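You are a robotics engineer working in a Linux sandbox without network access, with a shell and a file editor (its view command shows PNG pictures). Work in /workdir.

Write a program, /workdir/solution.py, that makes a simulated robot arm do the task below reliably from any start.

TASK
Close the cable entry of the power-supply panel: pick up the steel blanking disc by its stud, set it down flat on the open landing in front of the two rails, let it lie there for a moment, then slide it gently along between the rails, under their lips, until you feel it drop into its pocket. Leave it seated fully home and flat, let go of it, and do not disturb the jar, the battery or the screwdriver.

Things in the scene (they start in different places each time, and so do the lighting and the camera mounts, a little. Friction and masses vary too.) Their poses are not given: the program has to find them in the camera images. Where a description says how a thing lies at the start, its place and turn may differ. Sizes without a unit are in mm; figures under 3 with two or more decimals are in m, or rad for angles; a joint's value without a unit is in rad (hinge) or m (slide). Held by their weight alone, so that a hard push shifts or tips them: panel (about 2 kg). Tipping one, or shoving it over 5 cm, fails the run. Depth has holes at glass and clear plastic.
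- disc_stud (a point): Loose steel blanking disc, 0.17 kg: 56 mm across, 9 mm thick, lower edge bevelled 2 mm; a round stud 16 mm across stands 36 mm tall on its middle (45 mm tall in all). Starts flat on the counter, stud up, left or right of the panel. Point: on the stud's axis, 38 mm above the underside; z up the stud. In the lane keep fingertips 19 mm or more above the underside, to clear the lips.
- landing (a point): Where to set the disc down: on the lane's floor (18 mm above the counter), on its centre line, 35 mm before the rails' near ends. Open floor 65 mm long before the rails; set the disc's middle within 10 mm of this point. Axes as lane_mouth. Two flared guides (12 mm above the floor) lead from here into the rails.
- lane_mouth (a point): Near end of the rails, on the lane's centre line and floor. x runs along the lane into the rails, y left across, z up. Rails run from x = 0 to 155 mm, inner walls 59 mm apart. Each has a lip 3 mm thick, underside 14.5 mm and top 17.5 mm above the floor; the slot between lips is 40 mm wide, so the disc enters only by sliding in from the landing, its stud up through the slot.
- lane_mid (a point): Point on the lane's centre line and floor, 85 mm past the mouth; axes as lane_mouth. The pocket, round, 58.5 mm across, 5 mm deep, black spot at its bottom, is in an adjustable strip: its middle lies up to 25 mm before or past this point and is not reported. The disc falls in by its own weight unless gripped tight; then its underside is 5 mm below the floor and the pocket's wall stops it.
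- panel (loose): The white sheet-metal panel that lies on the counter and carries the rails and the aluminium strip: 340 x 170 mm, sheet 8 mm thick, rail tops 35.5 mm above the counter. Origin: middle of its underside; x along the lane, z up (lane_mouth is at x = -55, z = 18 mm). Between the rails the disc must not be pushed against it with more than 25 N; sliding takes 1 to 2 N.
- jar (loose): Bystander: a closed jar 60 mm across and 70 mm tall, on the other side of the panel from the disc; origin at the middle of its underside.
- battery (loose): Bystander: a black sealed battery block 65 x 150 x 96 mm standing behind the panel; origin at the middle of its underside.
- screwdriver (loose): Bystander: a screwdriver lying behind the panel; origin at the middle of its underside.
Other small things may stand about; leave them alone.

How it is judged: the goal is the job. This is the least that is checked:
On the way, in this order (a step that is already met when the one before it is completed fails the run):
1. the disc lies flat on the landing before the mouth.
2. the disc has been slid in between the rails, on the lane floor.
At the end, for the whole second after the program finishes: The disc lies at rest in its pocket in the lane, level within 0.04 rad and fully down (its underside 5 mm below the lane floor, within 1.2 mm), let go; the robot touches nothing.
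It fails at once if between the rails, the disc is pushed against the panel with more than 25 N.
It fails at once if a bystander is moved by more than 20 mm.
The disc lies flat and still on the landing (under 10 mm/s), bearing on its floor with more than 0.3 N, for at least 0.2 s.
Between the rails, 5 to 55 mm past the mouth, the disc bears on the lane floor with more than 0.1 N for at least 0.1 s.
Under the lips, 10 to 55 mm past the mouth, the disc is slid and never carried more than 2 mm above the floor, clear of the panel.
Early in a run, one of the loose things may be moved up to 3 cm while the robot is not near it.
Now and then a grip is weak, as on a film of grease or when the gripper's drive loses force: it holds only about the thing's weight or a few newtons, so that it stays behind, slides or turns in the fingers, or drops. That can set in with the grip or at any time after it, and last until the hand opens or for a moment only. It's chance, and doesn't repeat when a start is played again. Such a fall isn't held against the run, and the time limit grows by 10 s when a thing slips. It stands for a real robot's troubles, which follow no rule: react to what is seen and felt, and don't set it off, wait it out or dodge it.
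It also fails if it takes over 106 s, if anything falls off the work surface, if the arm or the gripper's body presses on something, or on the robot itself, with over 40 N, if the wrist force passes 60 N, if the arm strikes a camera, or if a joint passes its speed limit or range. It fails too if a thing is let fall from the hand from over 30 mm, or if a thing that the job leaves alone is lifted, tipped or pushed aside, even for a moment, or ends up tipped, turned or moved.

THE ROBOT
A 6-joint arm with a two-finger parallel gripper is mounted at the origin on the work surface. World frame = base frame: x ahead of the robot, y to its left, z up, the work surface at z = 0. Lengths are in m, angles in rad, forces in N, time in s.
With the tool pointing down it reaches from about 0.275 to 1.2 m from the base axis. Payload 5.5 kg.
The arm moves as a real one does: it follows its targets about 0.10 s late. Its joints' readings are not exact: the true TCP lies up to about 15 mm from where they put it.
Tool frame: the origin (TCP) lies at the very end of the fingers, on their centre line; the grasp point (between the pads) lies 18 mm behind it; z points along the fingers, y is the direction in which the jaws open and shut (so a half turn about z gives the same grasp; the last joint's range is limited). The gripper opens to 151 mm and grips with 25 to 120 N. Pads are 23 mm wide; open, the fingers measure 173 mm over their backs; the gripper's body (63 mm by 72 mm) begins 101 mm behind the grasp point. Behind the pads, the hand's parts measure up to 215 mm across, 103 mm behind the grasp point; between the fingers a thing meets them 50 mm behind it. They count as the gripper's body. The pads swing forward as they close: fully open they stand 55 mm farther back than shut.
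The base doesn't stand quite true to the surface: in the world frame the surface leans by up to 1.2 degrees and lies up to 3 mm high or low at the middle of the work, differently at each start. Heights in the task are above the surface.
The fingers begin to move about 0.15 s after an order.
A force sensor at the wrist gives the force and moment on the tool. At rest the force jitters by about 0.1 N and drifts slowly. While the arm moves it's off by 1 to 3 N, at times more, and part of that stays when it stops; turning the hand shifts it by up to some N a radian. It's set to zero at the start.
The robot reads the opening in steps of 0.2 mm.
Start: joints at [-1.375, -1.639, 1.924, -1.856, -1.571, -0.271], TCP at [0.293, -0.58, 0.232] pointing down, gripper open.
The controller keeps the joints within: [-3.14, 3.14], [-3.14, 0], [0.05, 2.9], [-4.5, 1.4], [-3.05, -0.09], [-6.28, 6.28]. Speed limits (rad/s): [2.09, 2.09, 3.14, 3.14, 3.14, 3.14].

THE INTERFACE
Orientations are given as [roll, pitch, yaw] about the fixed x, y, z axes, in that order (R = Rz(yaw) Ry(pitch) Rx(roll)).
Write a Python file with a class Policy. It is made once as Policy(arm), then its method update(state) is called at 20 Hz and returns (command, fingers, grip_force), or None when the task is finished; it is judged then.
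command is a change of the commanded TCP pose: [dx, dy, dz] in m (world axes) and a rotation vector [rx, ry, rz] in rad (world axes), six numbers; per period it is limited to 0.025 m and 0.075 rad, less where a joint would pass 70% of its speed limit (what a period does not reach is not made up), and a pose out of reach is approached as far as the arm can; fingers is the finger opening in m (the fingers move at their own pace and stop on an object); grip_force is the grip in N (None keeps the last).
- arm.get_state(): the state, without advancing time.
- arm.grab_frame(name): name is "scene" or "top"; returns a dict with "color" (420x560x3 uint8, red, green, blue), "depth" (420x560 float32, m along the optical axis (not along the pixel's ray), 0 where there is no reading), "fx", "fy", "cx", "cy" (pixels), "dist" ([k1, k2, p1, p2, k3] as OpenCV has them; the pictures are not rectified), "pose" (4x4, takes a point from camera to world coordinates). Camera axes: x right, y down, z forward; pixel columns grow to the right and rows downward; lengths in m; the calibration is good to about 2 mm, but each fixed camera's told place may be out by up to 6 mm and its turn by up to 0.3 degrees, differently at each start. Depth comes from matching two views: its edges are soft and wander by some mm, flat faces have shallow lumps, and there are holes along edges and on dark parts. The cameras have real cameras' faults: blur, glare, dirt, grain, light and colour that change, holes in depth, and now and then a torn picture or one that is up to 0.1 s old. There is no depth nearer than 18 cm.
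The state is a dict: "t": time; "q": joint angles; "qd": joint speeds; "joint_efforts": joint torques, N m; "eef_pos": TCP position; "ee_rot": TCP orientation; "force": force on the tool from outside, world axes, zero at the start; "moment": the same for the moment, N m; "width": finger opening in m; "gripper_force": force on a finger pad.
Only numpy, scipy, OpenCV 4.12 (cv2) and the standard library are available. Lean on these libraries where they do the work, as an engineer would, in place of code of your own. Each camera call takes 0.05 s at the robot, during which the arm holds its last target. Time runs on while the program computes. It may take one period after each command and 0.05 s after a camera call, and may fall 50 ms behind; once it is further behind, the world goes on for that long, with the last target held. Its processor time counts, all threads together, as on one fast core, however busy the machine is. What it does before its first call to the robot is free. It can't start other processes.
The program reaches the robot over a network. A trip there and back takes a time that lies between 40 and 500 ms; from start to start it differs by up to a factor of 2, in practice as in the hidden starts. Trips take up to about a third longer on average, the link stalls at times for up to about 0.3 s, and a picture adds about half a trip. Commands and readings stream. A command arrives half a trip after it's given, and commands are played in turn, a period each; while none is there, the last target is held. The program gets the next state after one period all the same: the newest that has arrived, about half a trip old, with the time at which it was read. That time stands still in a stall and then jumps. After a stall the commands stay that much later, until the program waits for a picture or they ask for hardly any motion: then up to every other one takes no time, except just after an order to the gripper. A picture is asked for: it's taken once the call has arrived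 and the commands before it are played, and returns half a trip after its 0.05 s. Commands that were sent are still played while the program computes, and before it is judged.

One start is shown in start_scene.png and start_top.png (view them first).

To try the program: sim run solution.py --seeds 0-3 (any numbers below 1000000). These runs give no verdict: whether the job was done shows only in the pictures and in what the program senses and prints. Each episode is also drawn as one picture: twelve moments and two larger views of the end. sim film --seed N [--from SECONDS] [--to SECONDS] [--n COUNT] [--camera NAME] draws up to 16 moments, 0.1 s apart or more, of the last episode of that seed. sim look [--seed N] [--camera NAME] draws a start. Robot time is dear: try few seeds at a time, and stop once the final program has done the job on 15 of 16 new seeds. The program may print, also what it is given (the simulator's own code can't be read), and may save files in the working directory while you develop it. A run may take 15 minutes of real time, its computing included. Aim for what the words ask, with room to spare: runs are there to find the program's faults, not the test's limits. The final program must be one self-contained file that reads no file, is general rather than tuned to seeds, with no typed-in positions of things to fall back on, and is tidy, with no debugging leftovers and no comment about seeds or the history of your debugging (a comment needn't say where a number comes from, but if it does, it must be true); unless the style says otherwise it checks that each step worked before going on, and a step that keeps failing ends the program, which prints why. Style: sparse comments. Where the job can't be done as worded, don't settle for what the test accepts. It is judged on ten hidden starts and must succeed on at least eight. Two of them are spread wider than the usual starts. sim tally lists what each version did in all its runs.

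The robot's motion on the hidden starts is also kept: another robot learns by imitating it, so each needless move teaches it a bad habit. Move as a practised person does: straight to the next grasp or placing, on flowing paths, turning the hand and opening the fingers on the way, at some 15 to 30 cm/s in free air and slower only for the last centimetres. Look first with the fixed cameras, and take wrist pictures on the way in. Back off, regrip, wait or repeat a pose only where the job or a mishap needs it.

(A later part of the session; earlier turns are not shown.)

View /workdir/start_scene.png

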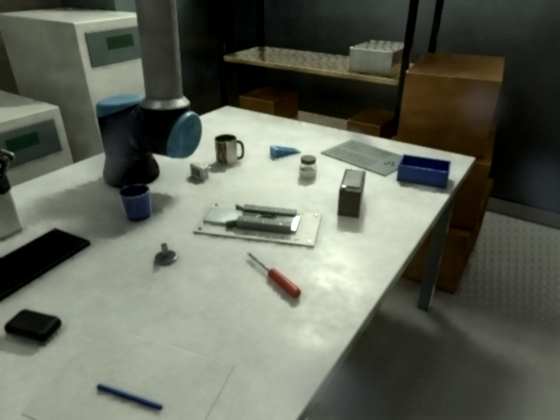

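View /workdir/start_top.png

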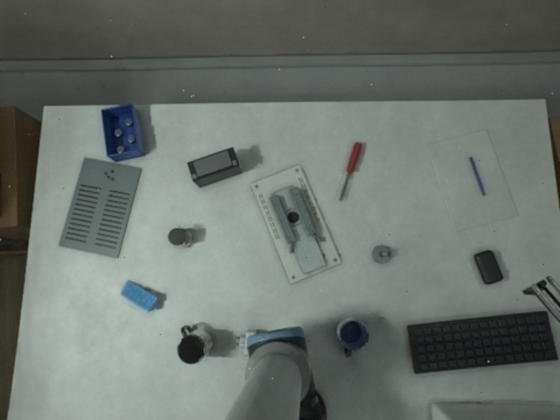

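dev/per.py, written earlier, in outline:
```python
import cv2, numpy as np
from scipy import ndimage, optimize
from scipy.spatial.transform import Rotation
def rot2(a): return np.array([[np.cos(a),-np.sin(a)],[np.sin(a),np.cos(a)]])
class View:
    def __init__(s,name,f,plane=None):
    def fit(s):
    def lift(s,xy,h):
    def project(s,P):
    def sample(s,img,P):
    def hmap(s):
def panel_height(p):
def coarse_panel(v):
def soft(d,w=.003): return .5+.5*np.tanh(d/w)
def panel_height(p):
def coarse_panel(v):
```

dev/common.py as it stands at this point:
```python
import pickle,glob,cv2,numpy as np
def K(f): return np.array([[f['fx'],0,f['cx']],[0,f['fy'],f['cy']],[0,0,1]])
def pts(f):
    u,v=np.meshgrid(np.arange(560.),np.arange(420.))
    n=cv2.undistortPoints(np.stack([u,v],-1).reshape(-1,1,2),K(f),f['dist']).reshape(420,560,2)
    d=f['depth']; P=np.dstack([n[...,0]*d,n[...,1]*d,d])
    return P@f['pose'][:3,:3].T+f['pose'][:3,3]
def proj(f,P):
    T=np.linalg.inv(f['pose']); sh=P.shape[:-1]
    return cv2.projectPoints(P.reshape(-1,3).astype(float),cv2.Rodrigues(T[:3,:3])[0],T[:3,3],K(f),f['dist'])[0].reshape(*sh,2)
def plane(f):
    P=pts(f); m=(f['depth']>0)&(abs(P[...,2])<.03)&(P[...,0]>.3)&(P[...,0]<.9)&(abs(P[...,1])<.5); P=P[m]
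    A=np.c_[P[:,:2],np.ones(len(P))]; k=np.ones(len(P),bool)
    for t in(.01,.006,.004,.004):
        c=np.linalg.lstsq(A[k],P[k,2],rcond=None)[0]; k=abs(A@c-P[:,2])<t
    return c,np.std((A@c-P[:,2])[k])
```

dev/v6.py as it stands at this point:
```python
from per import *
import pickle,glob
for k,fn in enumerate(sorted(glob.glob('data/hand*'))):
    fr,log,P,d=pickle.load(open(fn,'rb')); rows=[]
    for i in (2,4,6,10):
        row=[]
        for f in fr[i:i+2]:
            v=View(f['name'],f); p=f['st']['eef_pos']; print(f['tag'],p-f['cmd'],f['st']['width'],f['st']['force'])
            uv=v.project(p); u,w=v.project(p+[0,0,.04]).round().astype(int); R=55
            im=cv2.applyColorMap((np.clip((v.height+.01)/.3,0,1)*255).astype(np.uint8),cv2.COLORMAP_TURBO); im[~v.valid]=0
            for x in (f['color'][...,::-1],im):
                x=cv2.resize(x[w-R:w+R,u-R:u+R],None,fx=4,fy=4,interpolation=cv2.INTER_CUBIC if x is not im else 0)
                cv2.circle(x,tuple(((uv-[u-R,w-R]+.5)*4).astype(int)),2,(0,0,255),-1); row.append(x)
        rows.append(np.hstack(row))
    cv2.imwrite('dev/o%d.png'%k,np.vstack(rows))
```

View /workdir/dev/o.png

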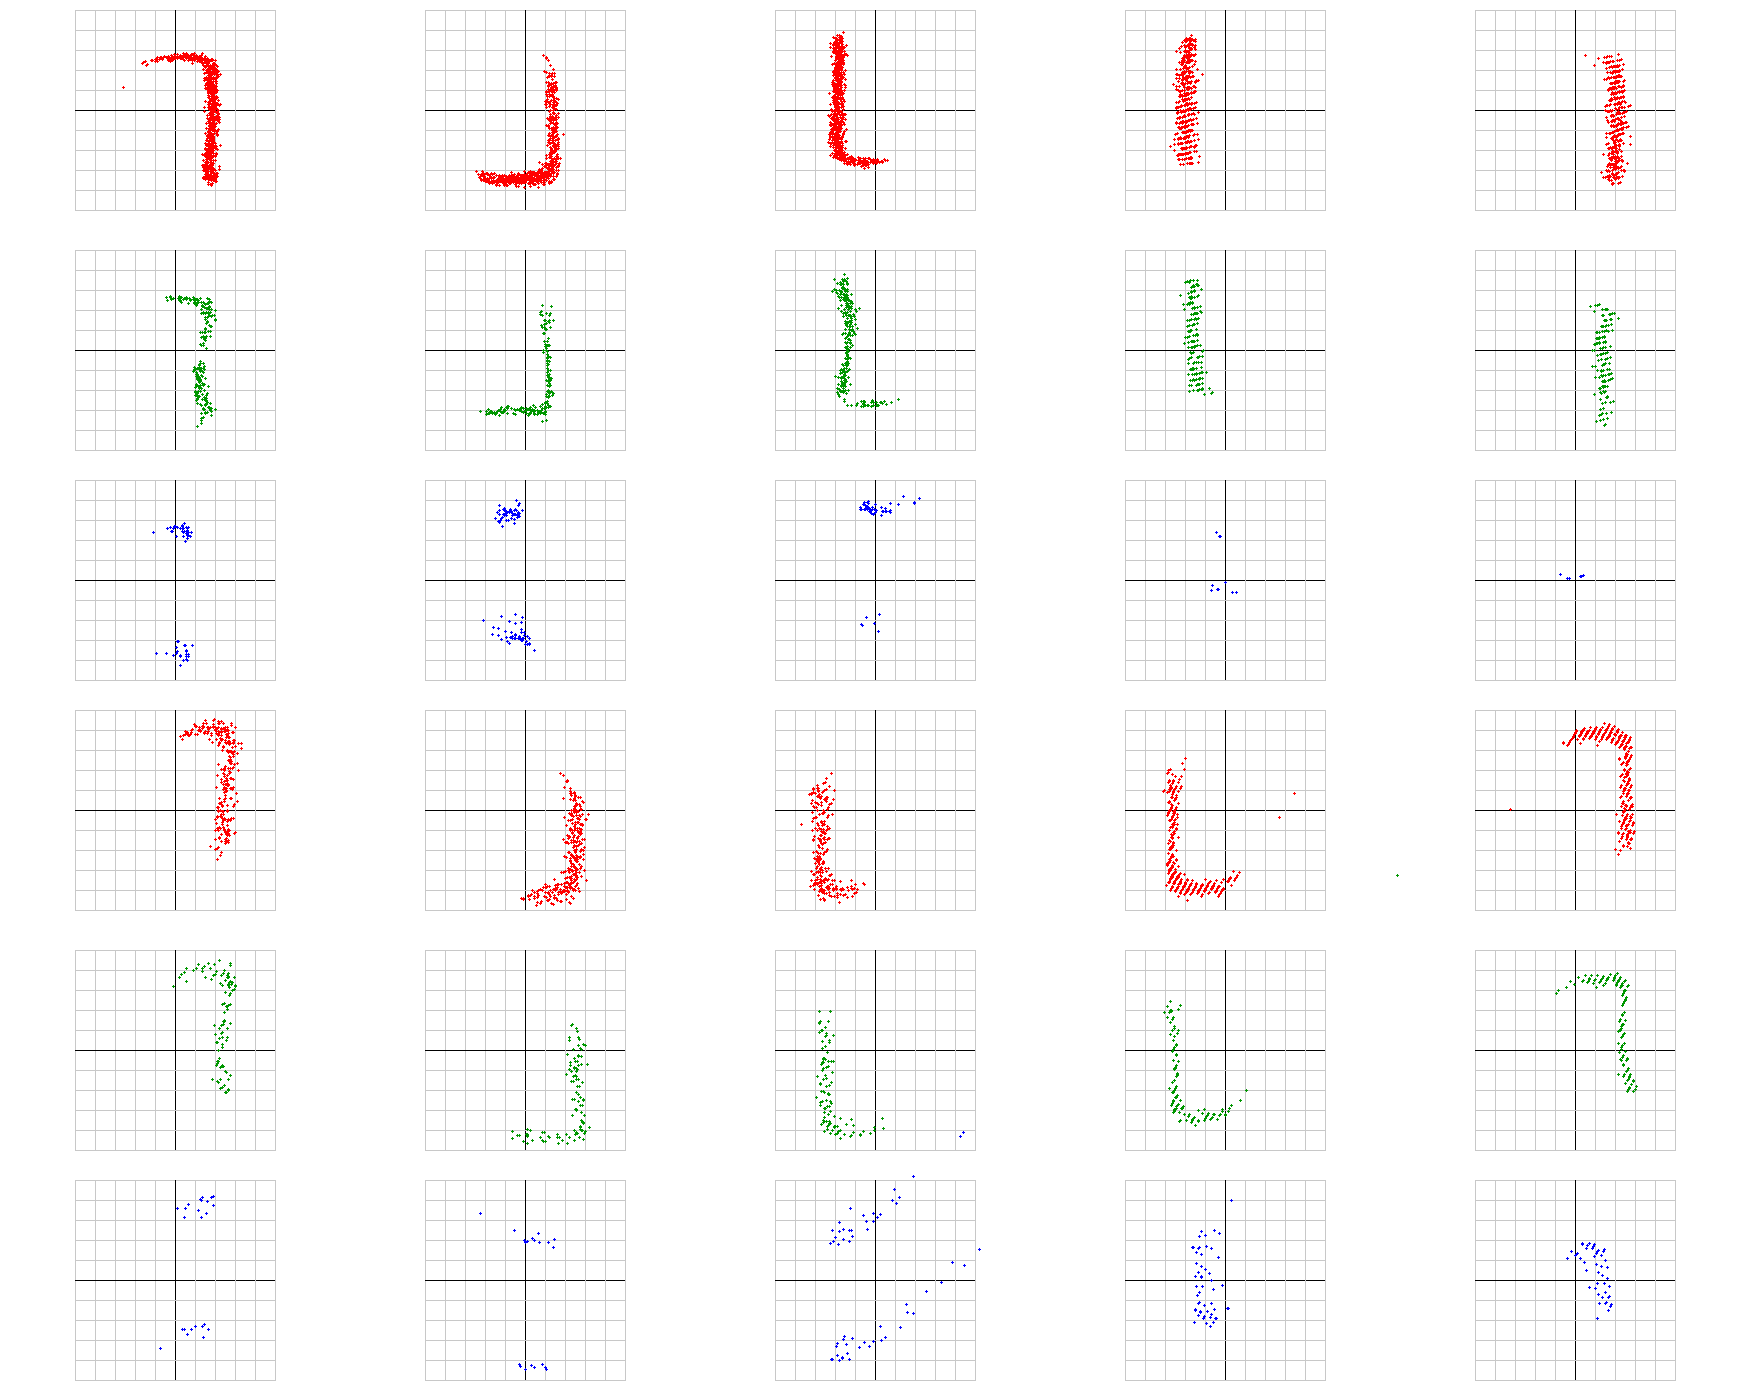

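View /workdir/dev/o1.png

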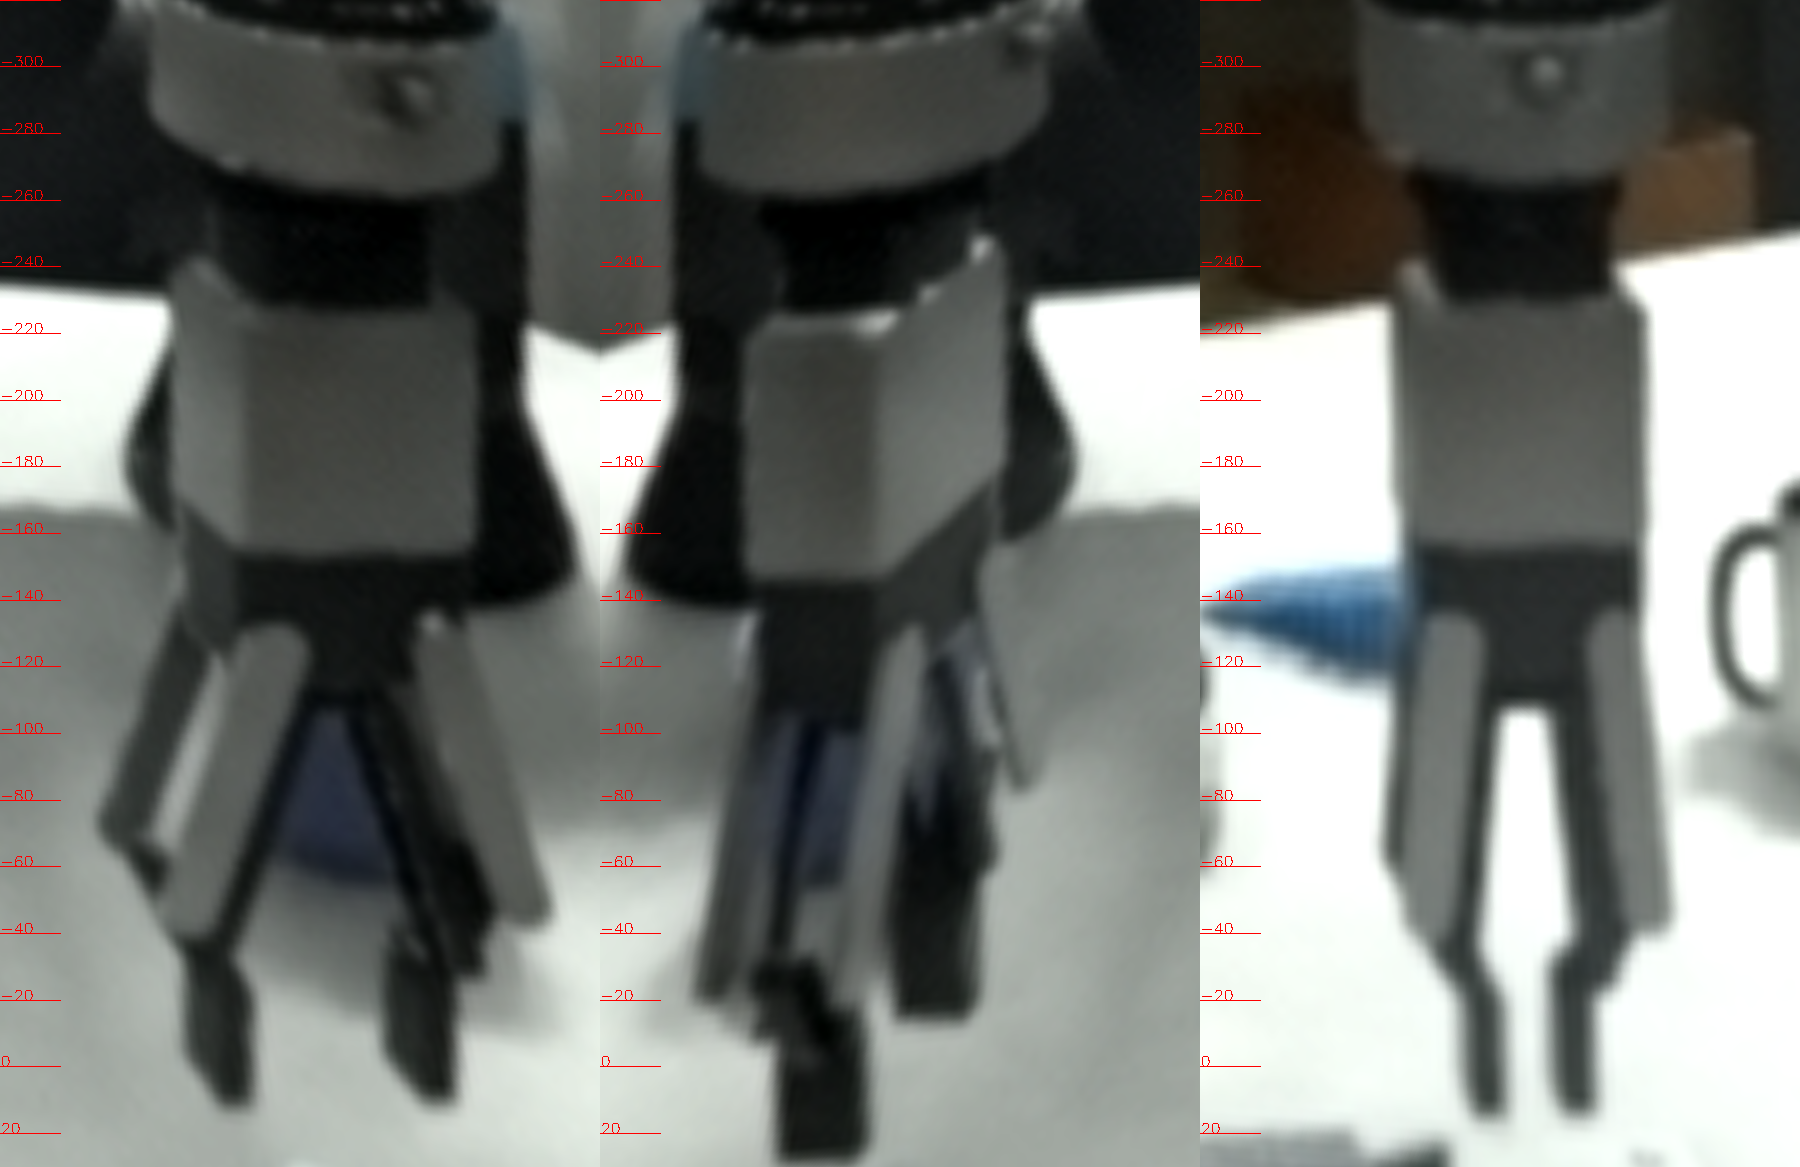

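```bash
cd /workdir; cat > dev/v8.py <<'E'
from per import *
import pickle,glob
rows=[]
for fn in sorted(glob.glob('data/cap*')):
    st,fr=pickle.load(open(fn,'rb')); _,P=coarse_panel(View('top',fr[0])); v=View('scene',fr[1])
    u,w=v.project(v.lift(P[:2],.01)).round().astype(int)
    im=cv2.applyColorMap((np.clip((v.height+.005)/.05,0,1)*255).astype(np.uint8),cv2.COLORMAP_TURBO); im[~v.valid]=0
    rows.append(np.vstack([cv2.resize(x[w-42:w+42,u-75:u+75],None,fx=4,fy=4,interpolation=cv2.INTER_CUBIC) for x in (v.color[...,::-1],im)]))
cv2.imwrite('dev/o.png',np.vstack([np.hstack(rows[:3]),np.hstack(rows[3:])]))
E
python3 dev/v8.py
```

View /workdir/dev/o.png

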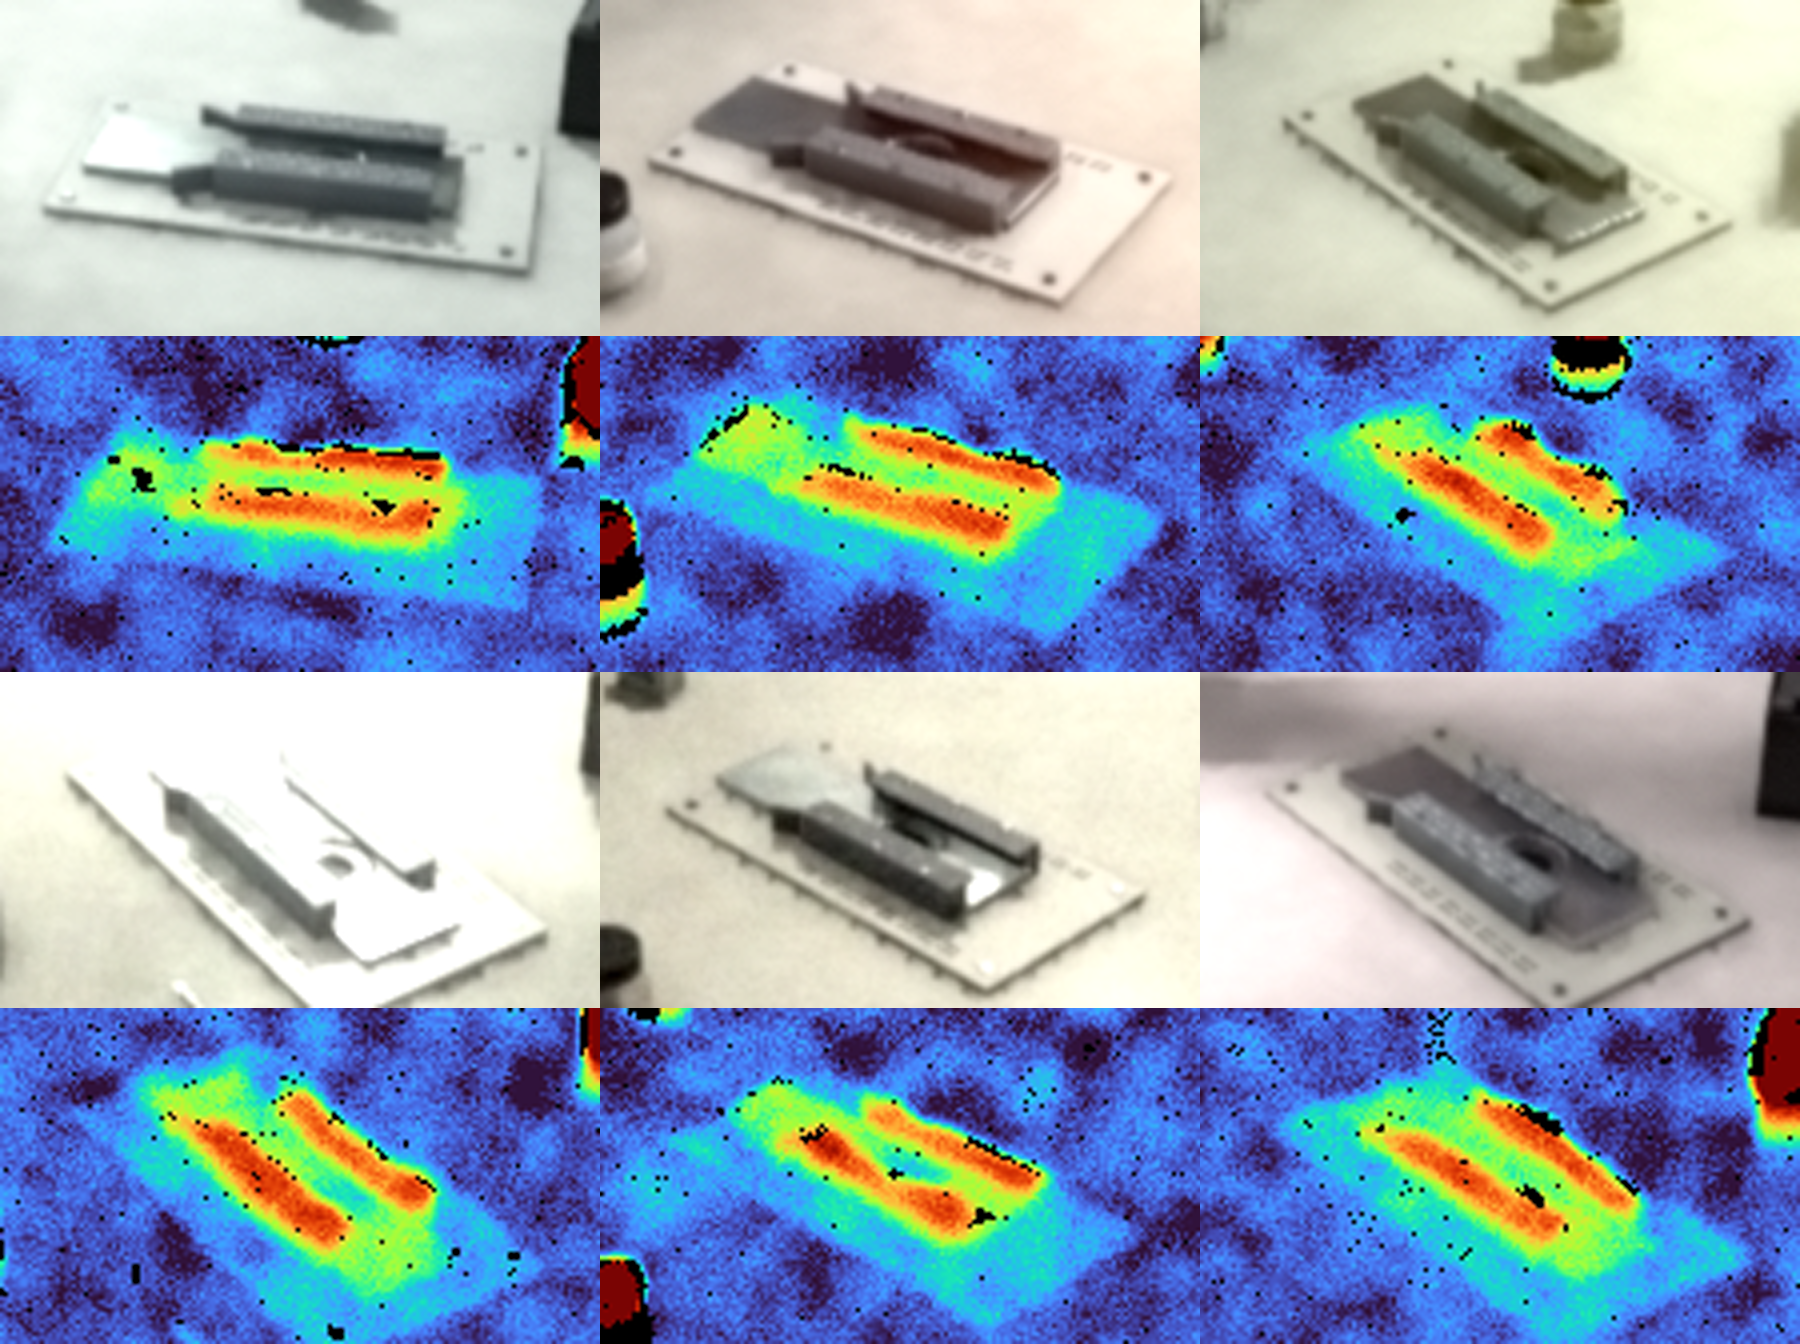

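```bash
cd /workdir; cat > dev/vis.py <<'E'
import cv2
import numpy as np
from scipy import optimize
from scipy.spatial.transform import Rotation

MM = 0.001
FLOOR = 18 * MM
RAIL_TOP = 35.5 * MM
MOUTH_X = -55 * MM
LANDING_X = MOUTH_X - 35 * MM
LANE_MID_X = MOUTH_X + 85 * MM
STUD = 16 * MM
CELL = 4 * MM
AREA_LOW, AREA_CELLS = np.array([0.2, -0.66]), (200, 330)
HIDDEN = 255


def unit(v):
    return v / np.linalg.norm(v)


def rot2(a):
    return np.array([[np.cos(a), -np.sin(a)], [np.sin(a), np.cos(a)]])


def soft(d, width=3 * MM):
    return 0.5 + 0.5 * np.tanh(d / width)


def gradient(image):
    return np.dstack([cv2.Sobel(image, cv2.CV_32F, 1, 0), cv2.Sobel(image, cv2.CV_32F, 0, 1)])


def peak_offset(a, b, c):
    return float(np.clip(0.5 * (a - c) / min(a - 2 * b + c, -1e-9), -1, 1))


class View:
    """One picture, with the counter's plane as this camera sees it."""

    def __init__(self, frame, earlier=None):
        self.K = np.array([[frame["fx"], 0, frame["cx"]], [0, frame["fy"], frame["cy"]], [0, 0, 1]])
        self.dist = np.asarray(frame["dist"], float)
        self.R, self.eye = frame["pose"][:3, :3], frame["pose"][:3, 3]
        self.grey = frame["color"].astype(np.float32).mean(2)
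        self.edges = gradient(self.grey)
        depth = frame["depth"]
        self.valid = depth > 0
        self.rays = earlier.rays if earlier else self.ray(np.dstack(np.indices(depth.shape)[::-1]))
        self.points = self.eye + self.rays * depth[..., None]
        self.planes = (earlier.planes if earlier else []) + [self.fit_plane()]
        self.plane = np.mean(self.planes, 0)
        self.heights = self.height(self.points)

    def ray(self, uv):
        n = cv2.undistortPoints(uv.reshape(-1, 1, 2).astype(float), self.K, self.dist).reshape(uv.shape)
        return n @ self.R[:, :2].T + self.R[:, 2]

    def project(self, points):
        local = (points - self.eye) @ self.R
        uv = cv2.projectPoints(local.reshape(-1, 3), np.zeros(3), np.zeros(3), self.K, self.dist)[0]
        return uv.reshape(*local.shape[:-1], 2)

    def fit_plane(self):
        p = self.points[::2, ::2][self.valid[::2, ::2]]
        p = p[(abs(p[:, 2]) < 0.04) & (p[:, 0] > 0.25) & (p[:, 0] < 0.9) & (abs(p[:, 1]) < 0.55)]
        A, keep = np.c_[p[:, :2], np.ones(len(p))], np.ones(len(p), bool)
        for tolerance in (10, 6, 4, 4, 4):
            plane = np.linalg.lstsq(A[keep], p[keep, 2], rcond=None)[0]
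            keep = abs(A @ plane - p[:, 2]) < tolerance * MM
        return plane

    def height(self, points):
        return points[..., 2] - points[..., :2] @ self.plane[:2] - self.plane[2]

    def at(self, xy, height):
        z = xy @ self.plane[:2] + self.plane[2] + height
        return np.concatenate([xy, z[..., None]], -1)

    def moved(self, point, shift):
        """Where a point goes when its image shifts and it keeps its height."""
        ray = self.ray(self.project(point) + shift)
        climb = ray[2] - ray[:2] @ self.plane[:2]
        return self.eye + ray * (self.height(point) - self.height(self.eye)) / climb

    def height_map(self, below=np.inf):
        keep = self.valid & (self.heights < below)
        cell = np.round((self.points[keep][:, :2] - AREA_LOW) / CELL).astype(int)
        inside = ((cell >= 0) & (cell < AREA_CELLS)).all(1)
        index, size = np.ravel_multi_index(cell[inside].T, AREA_CELLS), np.prod(AREA_CELLS)
        count = np.bincount(index, minlength=size)
        mean = np.bincount(index, np.clip(self.heights[keep][inside], -0.01, 0.2), size) / np.maximum(count, 1)
        return mean.reshape(AREA_CELLS).astype(np.float32), (count > 0).reshape(AREA_CELLS).astype(np.float32)

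    def match(self, parts, reach):
        """Image shift that best lays a drawing over the picture, and the share of edges it explains.

        parts are (shade, corners) of convex bodies in painting order. Each shade's brightness is
        fitted freely, but shade 1 must be darker than the background.
        """
        outlines = [self.project(corners) for _, corners in parts]
        drawn = np.vstack([o for o, (shade, _) in zip(outlines, parts) if shade != HIDDEN])
        low = np.floor(drawn.min(0)).astype(int) - 4
        w, h = np.ceil(drawn.max(0)).astype(int) + 5 - low
        canvas = np.zeros((4 * h, 4 * w), np.uint8)
        for (shade, _), outline in zip(parts, outlines):
            hull = cv2.convexHull(np.round(((outline - low) * 4 + 1.5) * 16).astype(np.int32))
            cv2.fillConvexPoly(canvas, hull, shade, shift=4)

        def cover(shade):
            return cv2.resize((canvas == shade).astype(np.float32), (w, h), interpolation=cv2.INTER_AREA)

        shown = cv2.dilate(cover(HIDDEN), np.ones((5, 5))) == 0
        shades = sorted({shade for shade, _ in parts} - {HIDDEN})
        layers = [gradient(cv2.GaussianBlur(cover(s), (0, 0), 0.8)) * shown[..., None] for s in shades]
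        support = cv2.dilate((np.abs(layers).sum((0, 3)) > 0.3).astype(np.float32), np.ones((3, 3))) * shown
        rows = np.clip(np.arange(low[1] - reach, low[1] + h + reach), 0, self.grey.shape[0] - 1)
        cols = np.clip(np.arange(low[0] - reach, low[0] + w + reach), 0, self.grey.shape[1] - 1)
        patch = self.edges[np.ix_(rows, cols)]
        overlap = np.dstack([cv2.matchTemplate(patch, layer, cv2.TM_CCORR) for layer in layers])
        flat = np.reshape(layers, (len(layers), -1))
        brightness = overlap @ np.linalg.inv(flat @ flat.T + np.eye(len(layers)))
        energy = cv2.matchTemplate((patch ** 2).sum(2), support, cv2.TM_CCORR) + 100 * support.sum() + 1
        score = (brightness * overlap).sum(2) / energy * (brightness[..., 0] < 0)
        i, j = np.add(np.unravel_index(score[1:-1, 1:-1].argmax(), (2 * reach - 1,) * 2), 1)
        shift = [j + peak_offset(*score[i, j - 1:j + 2]), i + peak_offset(*score[i - 1:i + 2, j])]
        self.dbg=(canvas,low,np.array(shift) - reach)
        return np.array(shift) - reach, float(score[i, j])


def box(x0, x1, y0, y1):
    return np.array([[x0, y0], [x1, y0], [x1, y1], [x0, y1]]) * MM


def circle(radius):
    a = np.linspace(0, 2 * np.pi, 20, endpoint=False)
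    return radius * MM * np.c_[np.cos(a), np.sin(a)]


def prism(view, outline, low, high, side, top):
    lid = view.at(outline, high)
    return [(side, np.vstack([view.at(outline, low), lid])), (top, lid)]


def disc_parts(view, xy, base):
    return (prism(view, xy + circle(28), base + MM, base + 9 * MM, 2, 3)
            + prism(view, xy + circle(8), base + 9 * MM, base + 45 * MM, 1, 4))


def panel_parts(view, pose):
    def place(outline):
        return pose[:2] + outline @ rot2(pose[2]).T

    parts = prism(view, place(box(-170, 170, -85, 85)), 0, 8 * MM, 2, 3)
    for screw in box(-155, 155, -70, 70):
        parts.append((4, view.at(place(screw + circle(4.5)), 9 * MM)))
    parts += prism(view, place(box(-115, 95, -40, 40)), 8 * MM, FLOOR, 1, 5)
    near = np.sign(((view.eye[:2] - pose[:2]) @ rot2(pose[2]))[1]) or 1
    for s in (-near, near):
        parts += prism(view, place(box(-55, 100, 20 * s, RAILW * s)), FLOOR if s != near else 8 * MM, RAIL_TOP, 1, 6)
    return parts
RAILW=49

HP=dict(pt=12,pl=33,a=21,b=34,z0=174,z1=244,ka=15,kb=30,kz=122,oy=24,oz=145,ow=8,ox0=14,ox1=20,iy=10.5,iz=125,iw=6,ix=11.5)
def hand_parts(view, tcp, rotation, width, H=HP):
    """The gripper as boxes and links: shade 1 is black, shade 2 grey."""
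    def block(outline, x0, x1):
        return np.vstack([np.c_[np.full(len(outline), x * MM), outline] for x in (x0, x1)])

    swing = np.array([width / 2, np.sqrt((80 * MM) ** 2 - (width / 2) ** 2)])
    def link(y, z, radius):
        pivot = circle(radius)[::2] + [y * MM, z * MM]
        return np.vstack([pivot, pivot + swing])
    globals().update({'_'+k:v for k,v in H.items()})
    parts = [(1, block(box(-_kb, _kb, -_z0, -_kz), -_ka, _ka))]
    for side in ([1, 1], [-1, 1]):
        parts += [(1, block((box(0, _pt, -80-_pl, -80) + swing) * side, -11.5, 11.5)),
                  (1, block(link(_iy, -_iz, _iw) * side, -_ix, _ix)),
                  (1, block((np.array([[_iy-_iw,-_iz],[_iy+_iw,-_iz],[_oy+5,-_oz],[_oy-5,-_oz],[_pt,-80-_pl]])*MM+swing) * side, -10, 10)),
                  (2, block(link(_oy, -_oz, _ow) * side, _ox0, _ox1)),
                  (2, block(link(_oy, -_oz, _ow) * side, -_ox0, -_ox1))]
    eye = rotation.inv().apply(view.eye - tcp)
    parts.sort(key=lambda part: (part[0]==2)*np.sign(part[1][:,0].mean()*eye[0])*10+part[1][:, :2].mean(0) @ unit(eye[:2]))
    parts += [(2, block(box(-_b, _b, -_z1, -_z0), -_a, _a)), (HIDDEN, block(box(-60, 60, -300, -_z1+5), -35, 35))]
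    return [(shade, tcp + rotation.apply(corners)) for shade, corners in parts]


def find_hand(view, tcp, rotation, width, reach, cover=(), H=HP):
    """Fingertips as the camera sees them: bearing from the hand's outline, range from depth on its body."""
    half = np.array([H['a'], H['b']]) * MM
    solid = cv2.erode(view.valid.astype(np.uint8), np.ones((3, 3))) > 0
    points = view.points[solid & (view.heights > 0.12)]
    for reach in (reach, 2):
        shift, score = view.match(list(cover)+hand_parts(view, tcp, rotation, width, H), reach)
        ray = unit(view.ray(view.project(tcp) + shift))
        tcp = view.eye + ray * np.linalg.norm(tcp - view.eye)
        local = rotation.inv().apply(points - tcp)
        body = local[(abs(local[:, 2] + 0.21) < 0.025) & (np.hypot(*local[:, :2].T) < 0.07), :2]
        if len(body) < 40:
            return tcp, 0.0
        away = rotation.inv().apply(ray)[:2]

        def distance(centre):
            d = abs(body - centre) - half + 5 * MM
            return np.linalg.norm(np.maximum(d, 0), axis=1) + np.minimum(d.max(1), 0) - 5 * MM

        start = unit(away) * (np.median(body @ unit(away)) + 0.025)
        fit = optimize.least_squares(lambda c: np.r_[distance(c), 2 * c @ unit(away)[::-1]*0+2*(c[0]*away[1]-c[1]*away[0])] / MM, start, loss="soft_l1", x_scale=MM)
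        tcp = tcp + ray * (fit.x @ away) / (away @ away)
    view.lat=(fit.x[0]*away[1]-fit.x[1]*away[0], np.std(fit.fun), len(body))
    return tcp, score
E
cat >> dev/common.py <<'E'
def overlay(v,S=4,pad=8):
    c,low,sh=v.dbg; h,w=c.shape[0]//4,c.shape[1]//4
    M=np.array([[.25,0,low[0]+sh[0]-.375-pad],[0,.25,low[1]+sh[1]-.375-pad]])
    im=cv2.warpAffine(v.grey,M,(4*(w+2*pad),4*(h+2*pad)),flags=cv2.INTER_CUBIC|cv2.WARP_INVERSE_MAP)
    im=cv2.cvtColor(np.clip(im,0,255).astype(np.uint8),cv2.COLOR_GRAY2BGR); c=np.pad(c,4*pad)
    e=(c!=np.roll(c,1,0))|(c!=np.roll(c,1,1)); im[e]=im[e]*.5+np.array([0,0,127]); return im
def sheet(ims,n,fn='dev/o.png'):
    h=max(i.shape[0] for i in ims); w=max(i.shape[1] for i in ims)
    ims=[np.pad(i,((0,h-i.shape[0]),(0,w-i.shape[1]),(0,0))) for i in ims]
    ims+=[ims[0]*0]*(-len(ims)%n)
    cv2.imwrite(fn,np.vstack([np.hstack(ims[i:i+n]) for i in range(0,len(ims),n)]))
E
cat > dev/h1.py <<'E'
from vis import *
from common import overlay,sheet,pickle,glob
import time
D=[]
for fn in sorted(glob.glob('data/hand*')):
    fr,log,P,d=pickle.load(open(fn,'rb')); v=None
    for i in (3,5,7,9,11):
        f=fr[i]; v=View(f,v); D.append([v,f['st']['eef_pos'],Rotation.from_euler('xyz',f['st']['ee_rot']),f['st']['width']])
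def show(H):
    ims=[];T=[]
    for v,p,R,w in D:
        t0=time.time(); t,s=find_hand(v,p,R,w,14,H=H); print(((t-p)*1000).round(1),round(s,2),np.round(v.lat,4),round(time.time()-t0,3)); ims.append(overlay(v)); T.append(t)
    sheet(ims,5); return T
T=show(HP); H=dict(HP)
def sc(H): return np.mean([v.match(hand_parts(v,t,R,w,H),3)[1] for (v,p,R,w),t in zip(D,T)])
best=sc(H)
for step in (2,2,1,1,1,.5):
    for k in H:
        if k=='z1': continue
        for s in (step,-step):
            while True:
                G=dict(H); G[k]+=s; x=sc(G)
                if x>best+2e-4: H,best=G,x
                else: break
    print(best,H)
show(H)
E
python3 dev/h1.py
```

View /workdir/dev/o.png

```text
[-8.2 -0.5 -9.7] 0.39 [4.0000e-04 1.6814e+00 6.6800e+02] 0.078
[-5.4 -2.6 -7.3] 0.33 [8.0000e-04 1.6355e+00 5.4600e+02] 0.069
[-8.2 -0.4 -9.8] 0.38 [8.000e-04 1.678e+00 6.320e+02] 0.066
[-7.1 -1.5 -8.1] 0.64 [-3.0000e-04  2.5237e+00  4.0400e+02] 0.061
[-6.6 -2.2 -7.6] 0.64 [8.0000e-04 2.3687e+00 4.0200e+02] 0.059
[  0.6 -10.    7.7] 0.49 [-3.9000e-03  2.7625e+00  2.5500e+02] 0.057
[ -0. -10.   7.] 0.5 [-8.0000e-04  2.8462e+00  2.7300e+02] 0.056
[ 0.3 -9.3  7.1] 0.5 [-2.2000e-03  2.5362e+00  2.3400e+02] 0.055
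[ 0.1 -9.3 10.4] 0.39 [-2.7000e-03  2.0373e+00  3.9400e+02] 0.059
[-0.3 -8.6 10.5] 0.39 [-2.2000e-03  1.8988e+00  3.7000e+02] 0.059
0.5864731848417157 {'pt': 10, 'pl': 33, 'a': 15, 'b': 34, 'z0': 168, 'z1': 244, 'ka': 17, 'kb': 30, 'kz': 130, 'oy': 24, 'oz': 143, 'ow': 6, 'ox0': 16, 'ox1': 20, 'iy': 12.5, 'iz': 123, 'iw': 4, 'ix': 13.5}
0.6030696528916712 {'pt': 8, 'pl': 33, 'a': 13, 'b': 34, 'z0': 168, 'z1': 244, 'ka': 17, 'kb': 30, 'kz': 128, 'oy': 24, 'oz': 143, 'ow': 8, 'ox0': 18, 'ox1': 20, 'iy': 12.5, 'iz': 121, 'iw': 4, 'ix': 13.5}
0.6117957897279642 {'pt': 9, 'pl': 34, 'a': 13, 'b': 34, 'z0': 168, 'z1': 244, 'ka': 17, 'kb': 31, 'kz': 128, 'oy': 24, 'oz': 143, 'ow': 8, 'ox0': 18, 'ox1': 19, 'iy': 12.5, 'iz': 121, 'iw': 3, 'ix': 13.5}
0.6126562610098549 {'pt': 9, 'pl': 34, 'a': 13, 'b': 34, 'z0': 168, 'z1': 244, 'ka': 17, 'kb': 31, 'kz': 128, 'oy': 24, 'oz': 144, 'ow': 8, 'ox0': 18, 'ox1': 19, 'iy': 12.5, 'iz': 121, 'iw': 3, 'ix': 13.5}
0.6126562610098549 {'pt': 9, 'pl': 34, 'a': 13, 'b': 34, 'z0': 168, 'z1': 244, 'ka': 17, 'kb': 31, 'kz': 128, 'oy': 24, 'oz': 144, 'ow': 8, 'ox0': 18, 'ox1': 19, 'iy': 12.5, 'iz': 121, 'iw': 3, 'ix': 13.5}
0.6137682769923455 {'pt': 9, 'pl': 34, 'a': 13, 'b': 34, 'z0': 168, 'z1': 244, 'ka': 16.5, 'kb': 31, 'kz': 128, 'oy': 24, 'oz': 144.5, 'ow': 8, 'ox0': 18, 'ox1': 19, 'iy': 12.5, 'iz': 121, 'iw': 3, 'ix': 13.5}
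[-2.6 -4.8 -6.1] 0.53 [3.4000e-03 1.9259e+00 6.7200e+02] 0.058
[-2.2 -5.1 -4.9] 0.49 [-4.400e-03  2.714e+00  5.570e+02] 0.056
[-2.7 -4.7 -6.1] 0.52 [4.0000e-03 1.6864e+00 6.4300e+02] 0.052
[-2.8 -8.2 -6.3] 0.83 [2.000e-04 2.512e+00 4.060e+02] 0.052
[-2.3 -8.9 -5.9] 0.83 [2.0000e-03 2.3939e+00 4.0300e+02] 0.043
[  3.1 -14.6   9.2] 0.6 [1.8000e-03 2.6674e+00 2.5400e+02] 0.043
[  3.1 -15.4   8.2] 0.62 [-4.6000e-03  2.8918e+00  2.7300e+02] 0.037
[  2.7 -13.9   8.6] 0.6 [3.5000e-03 2.5105e+00 2.3500e+02] 0.046
[  2.5 -12.8  11.1] 0.55 [2.8000e-03 2.0669e+00 3.9900e+02] 0.043
[  2.1 -12.2  11.2] 0.54 [3.2000e-03 2.4637e+00 3.7500e+02] 0.046
```

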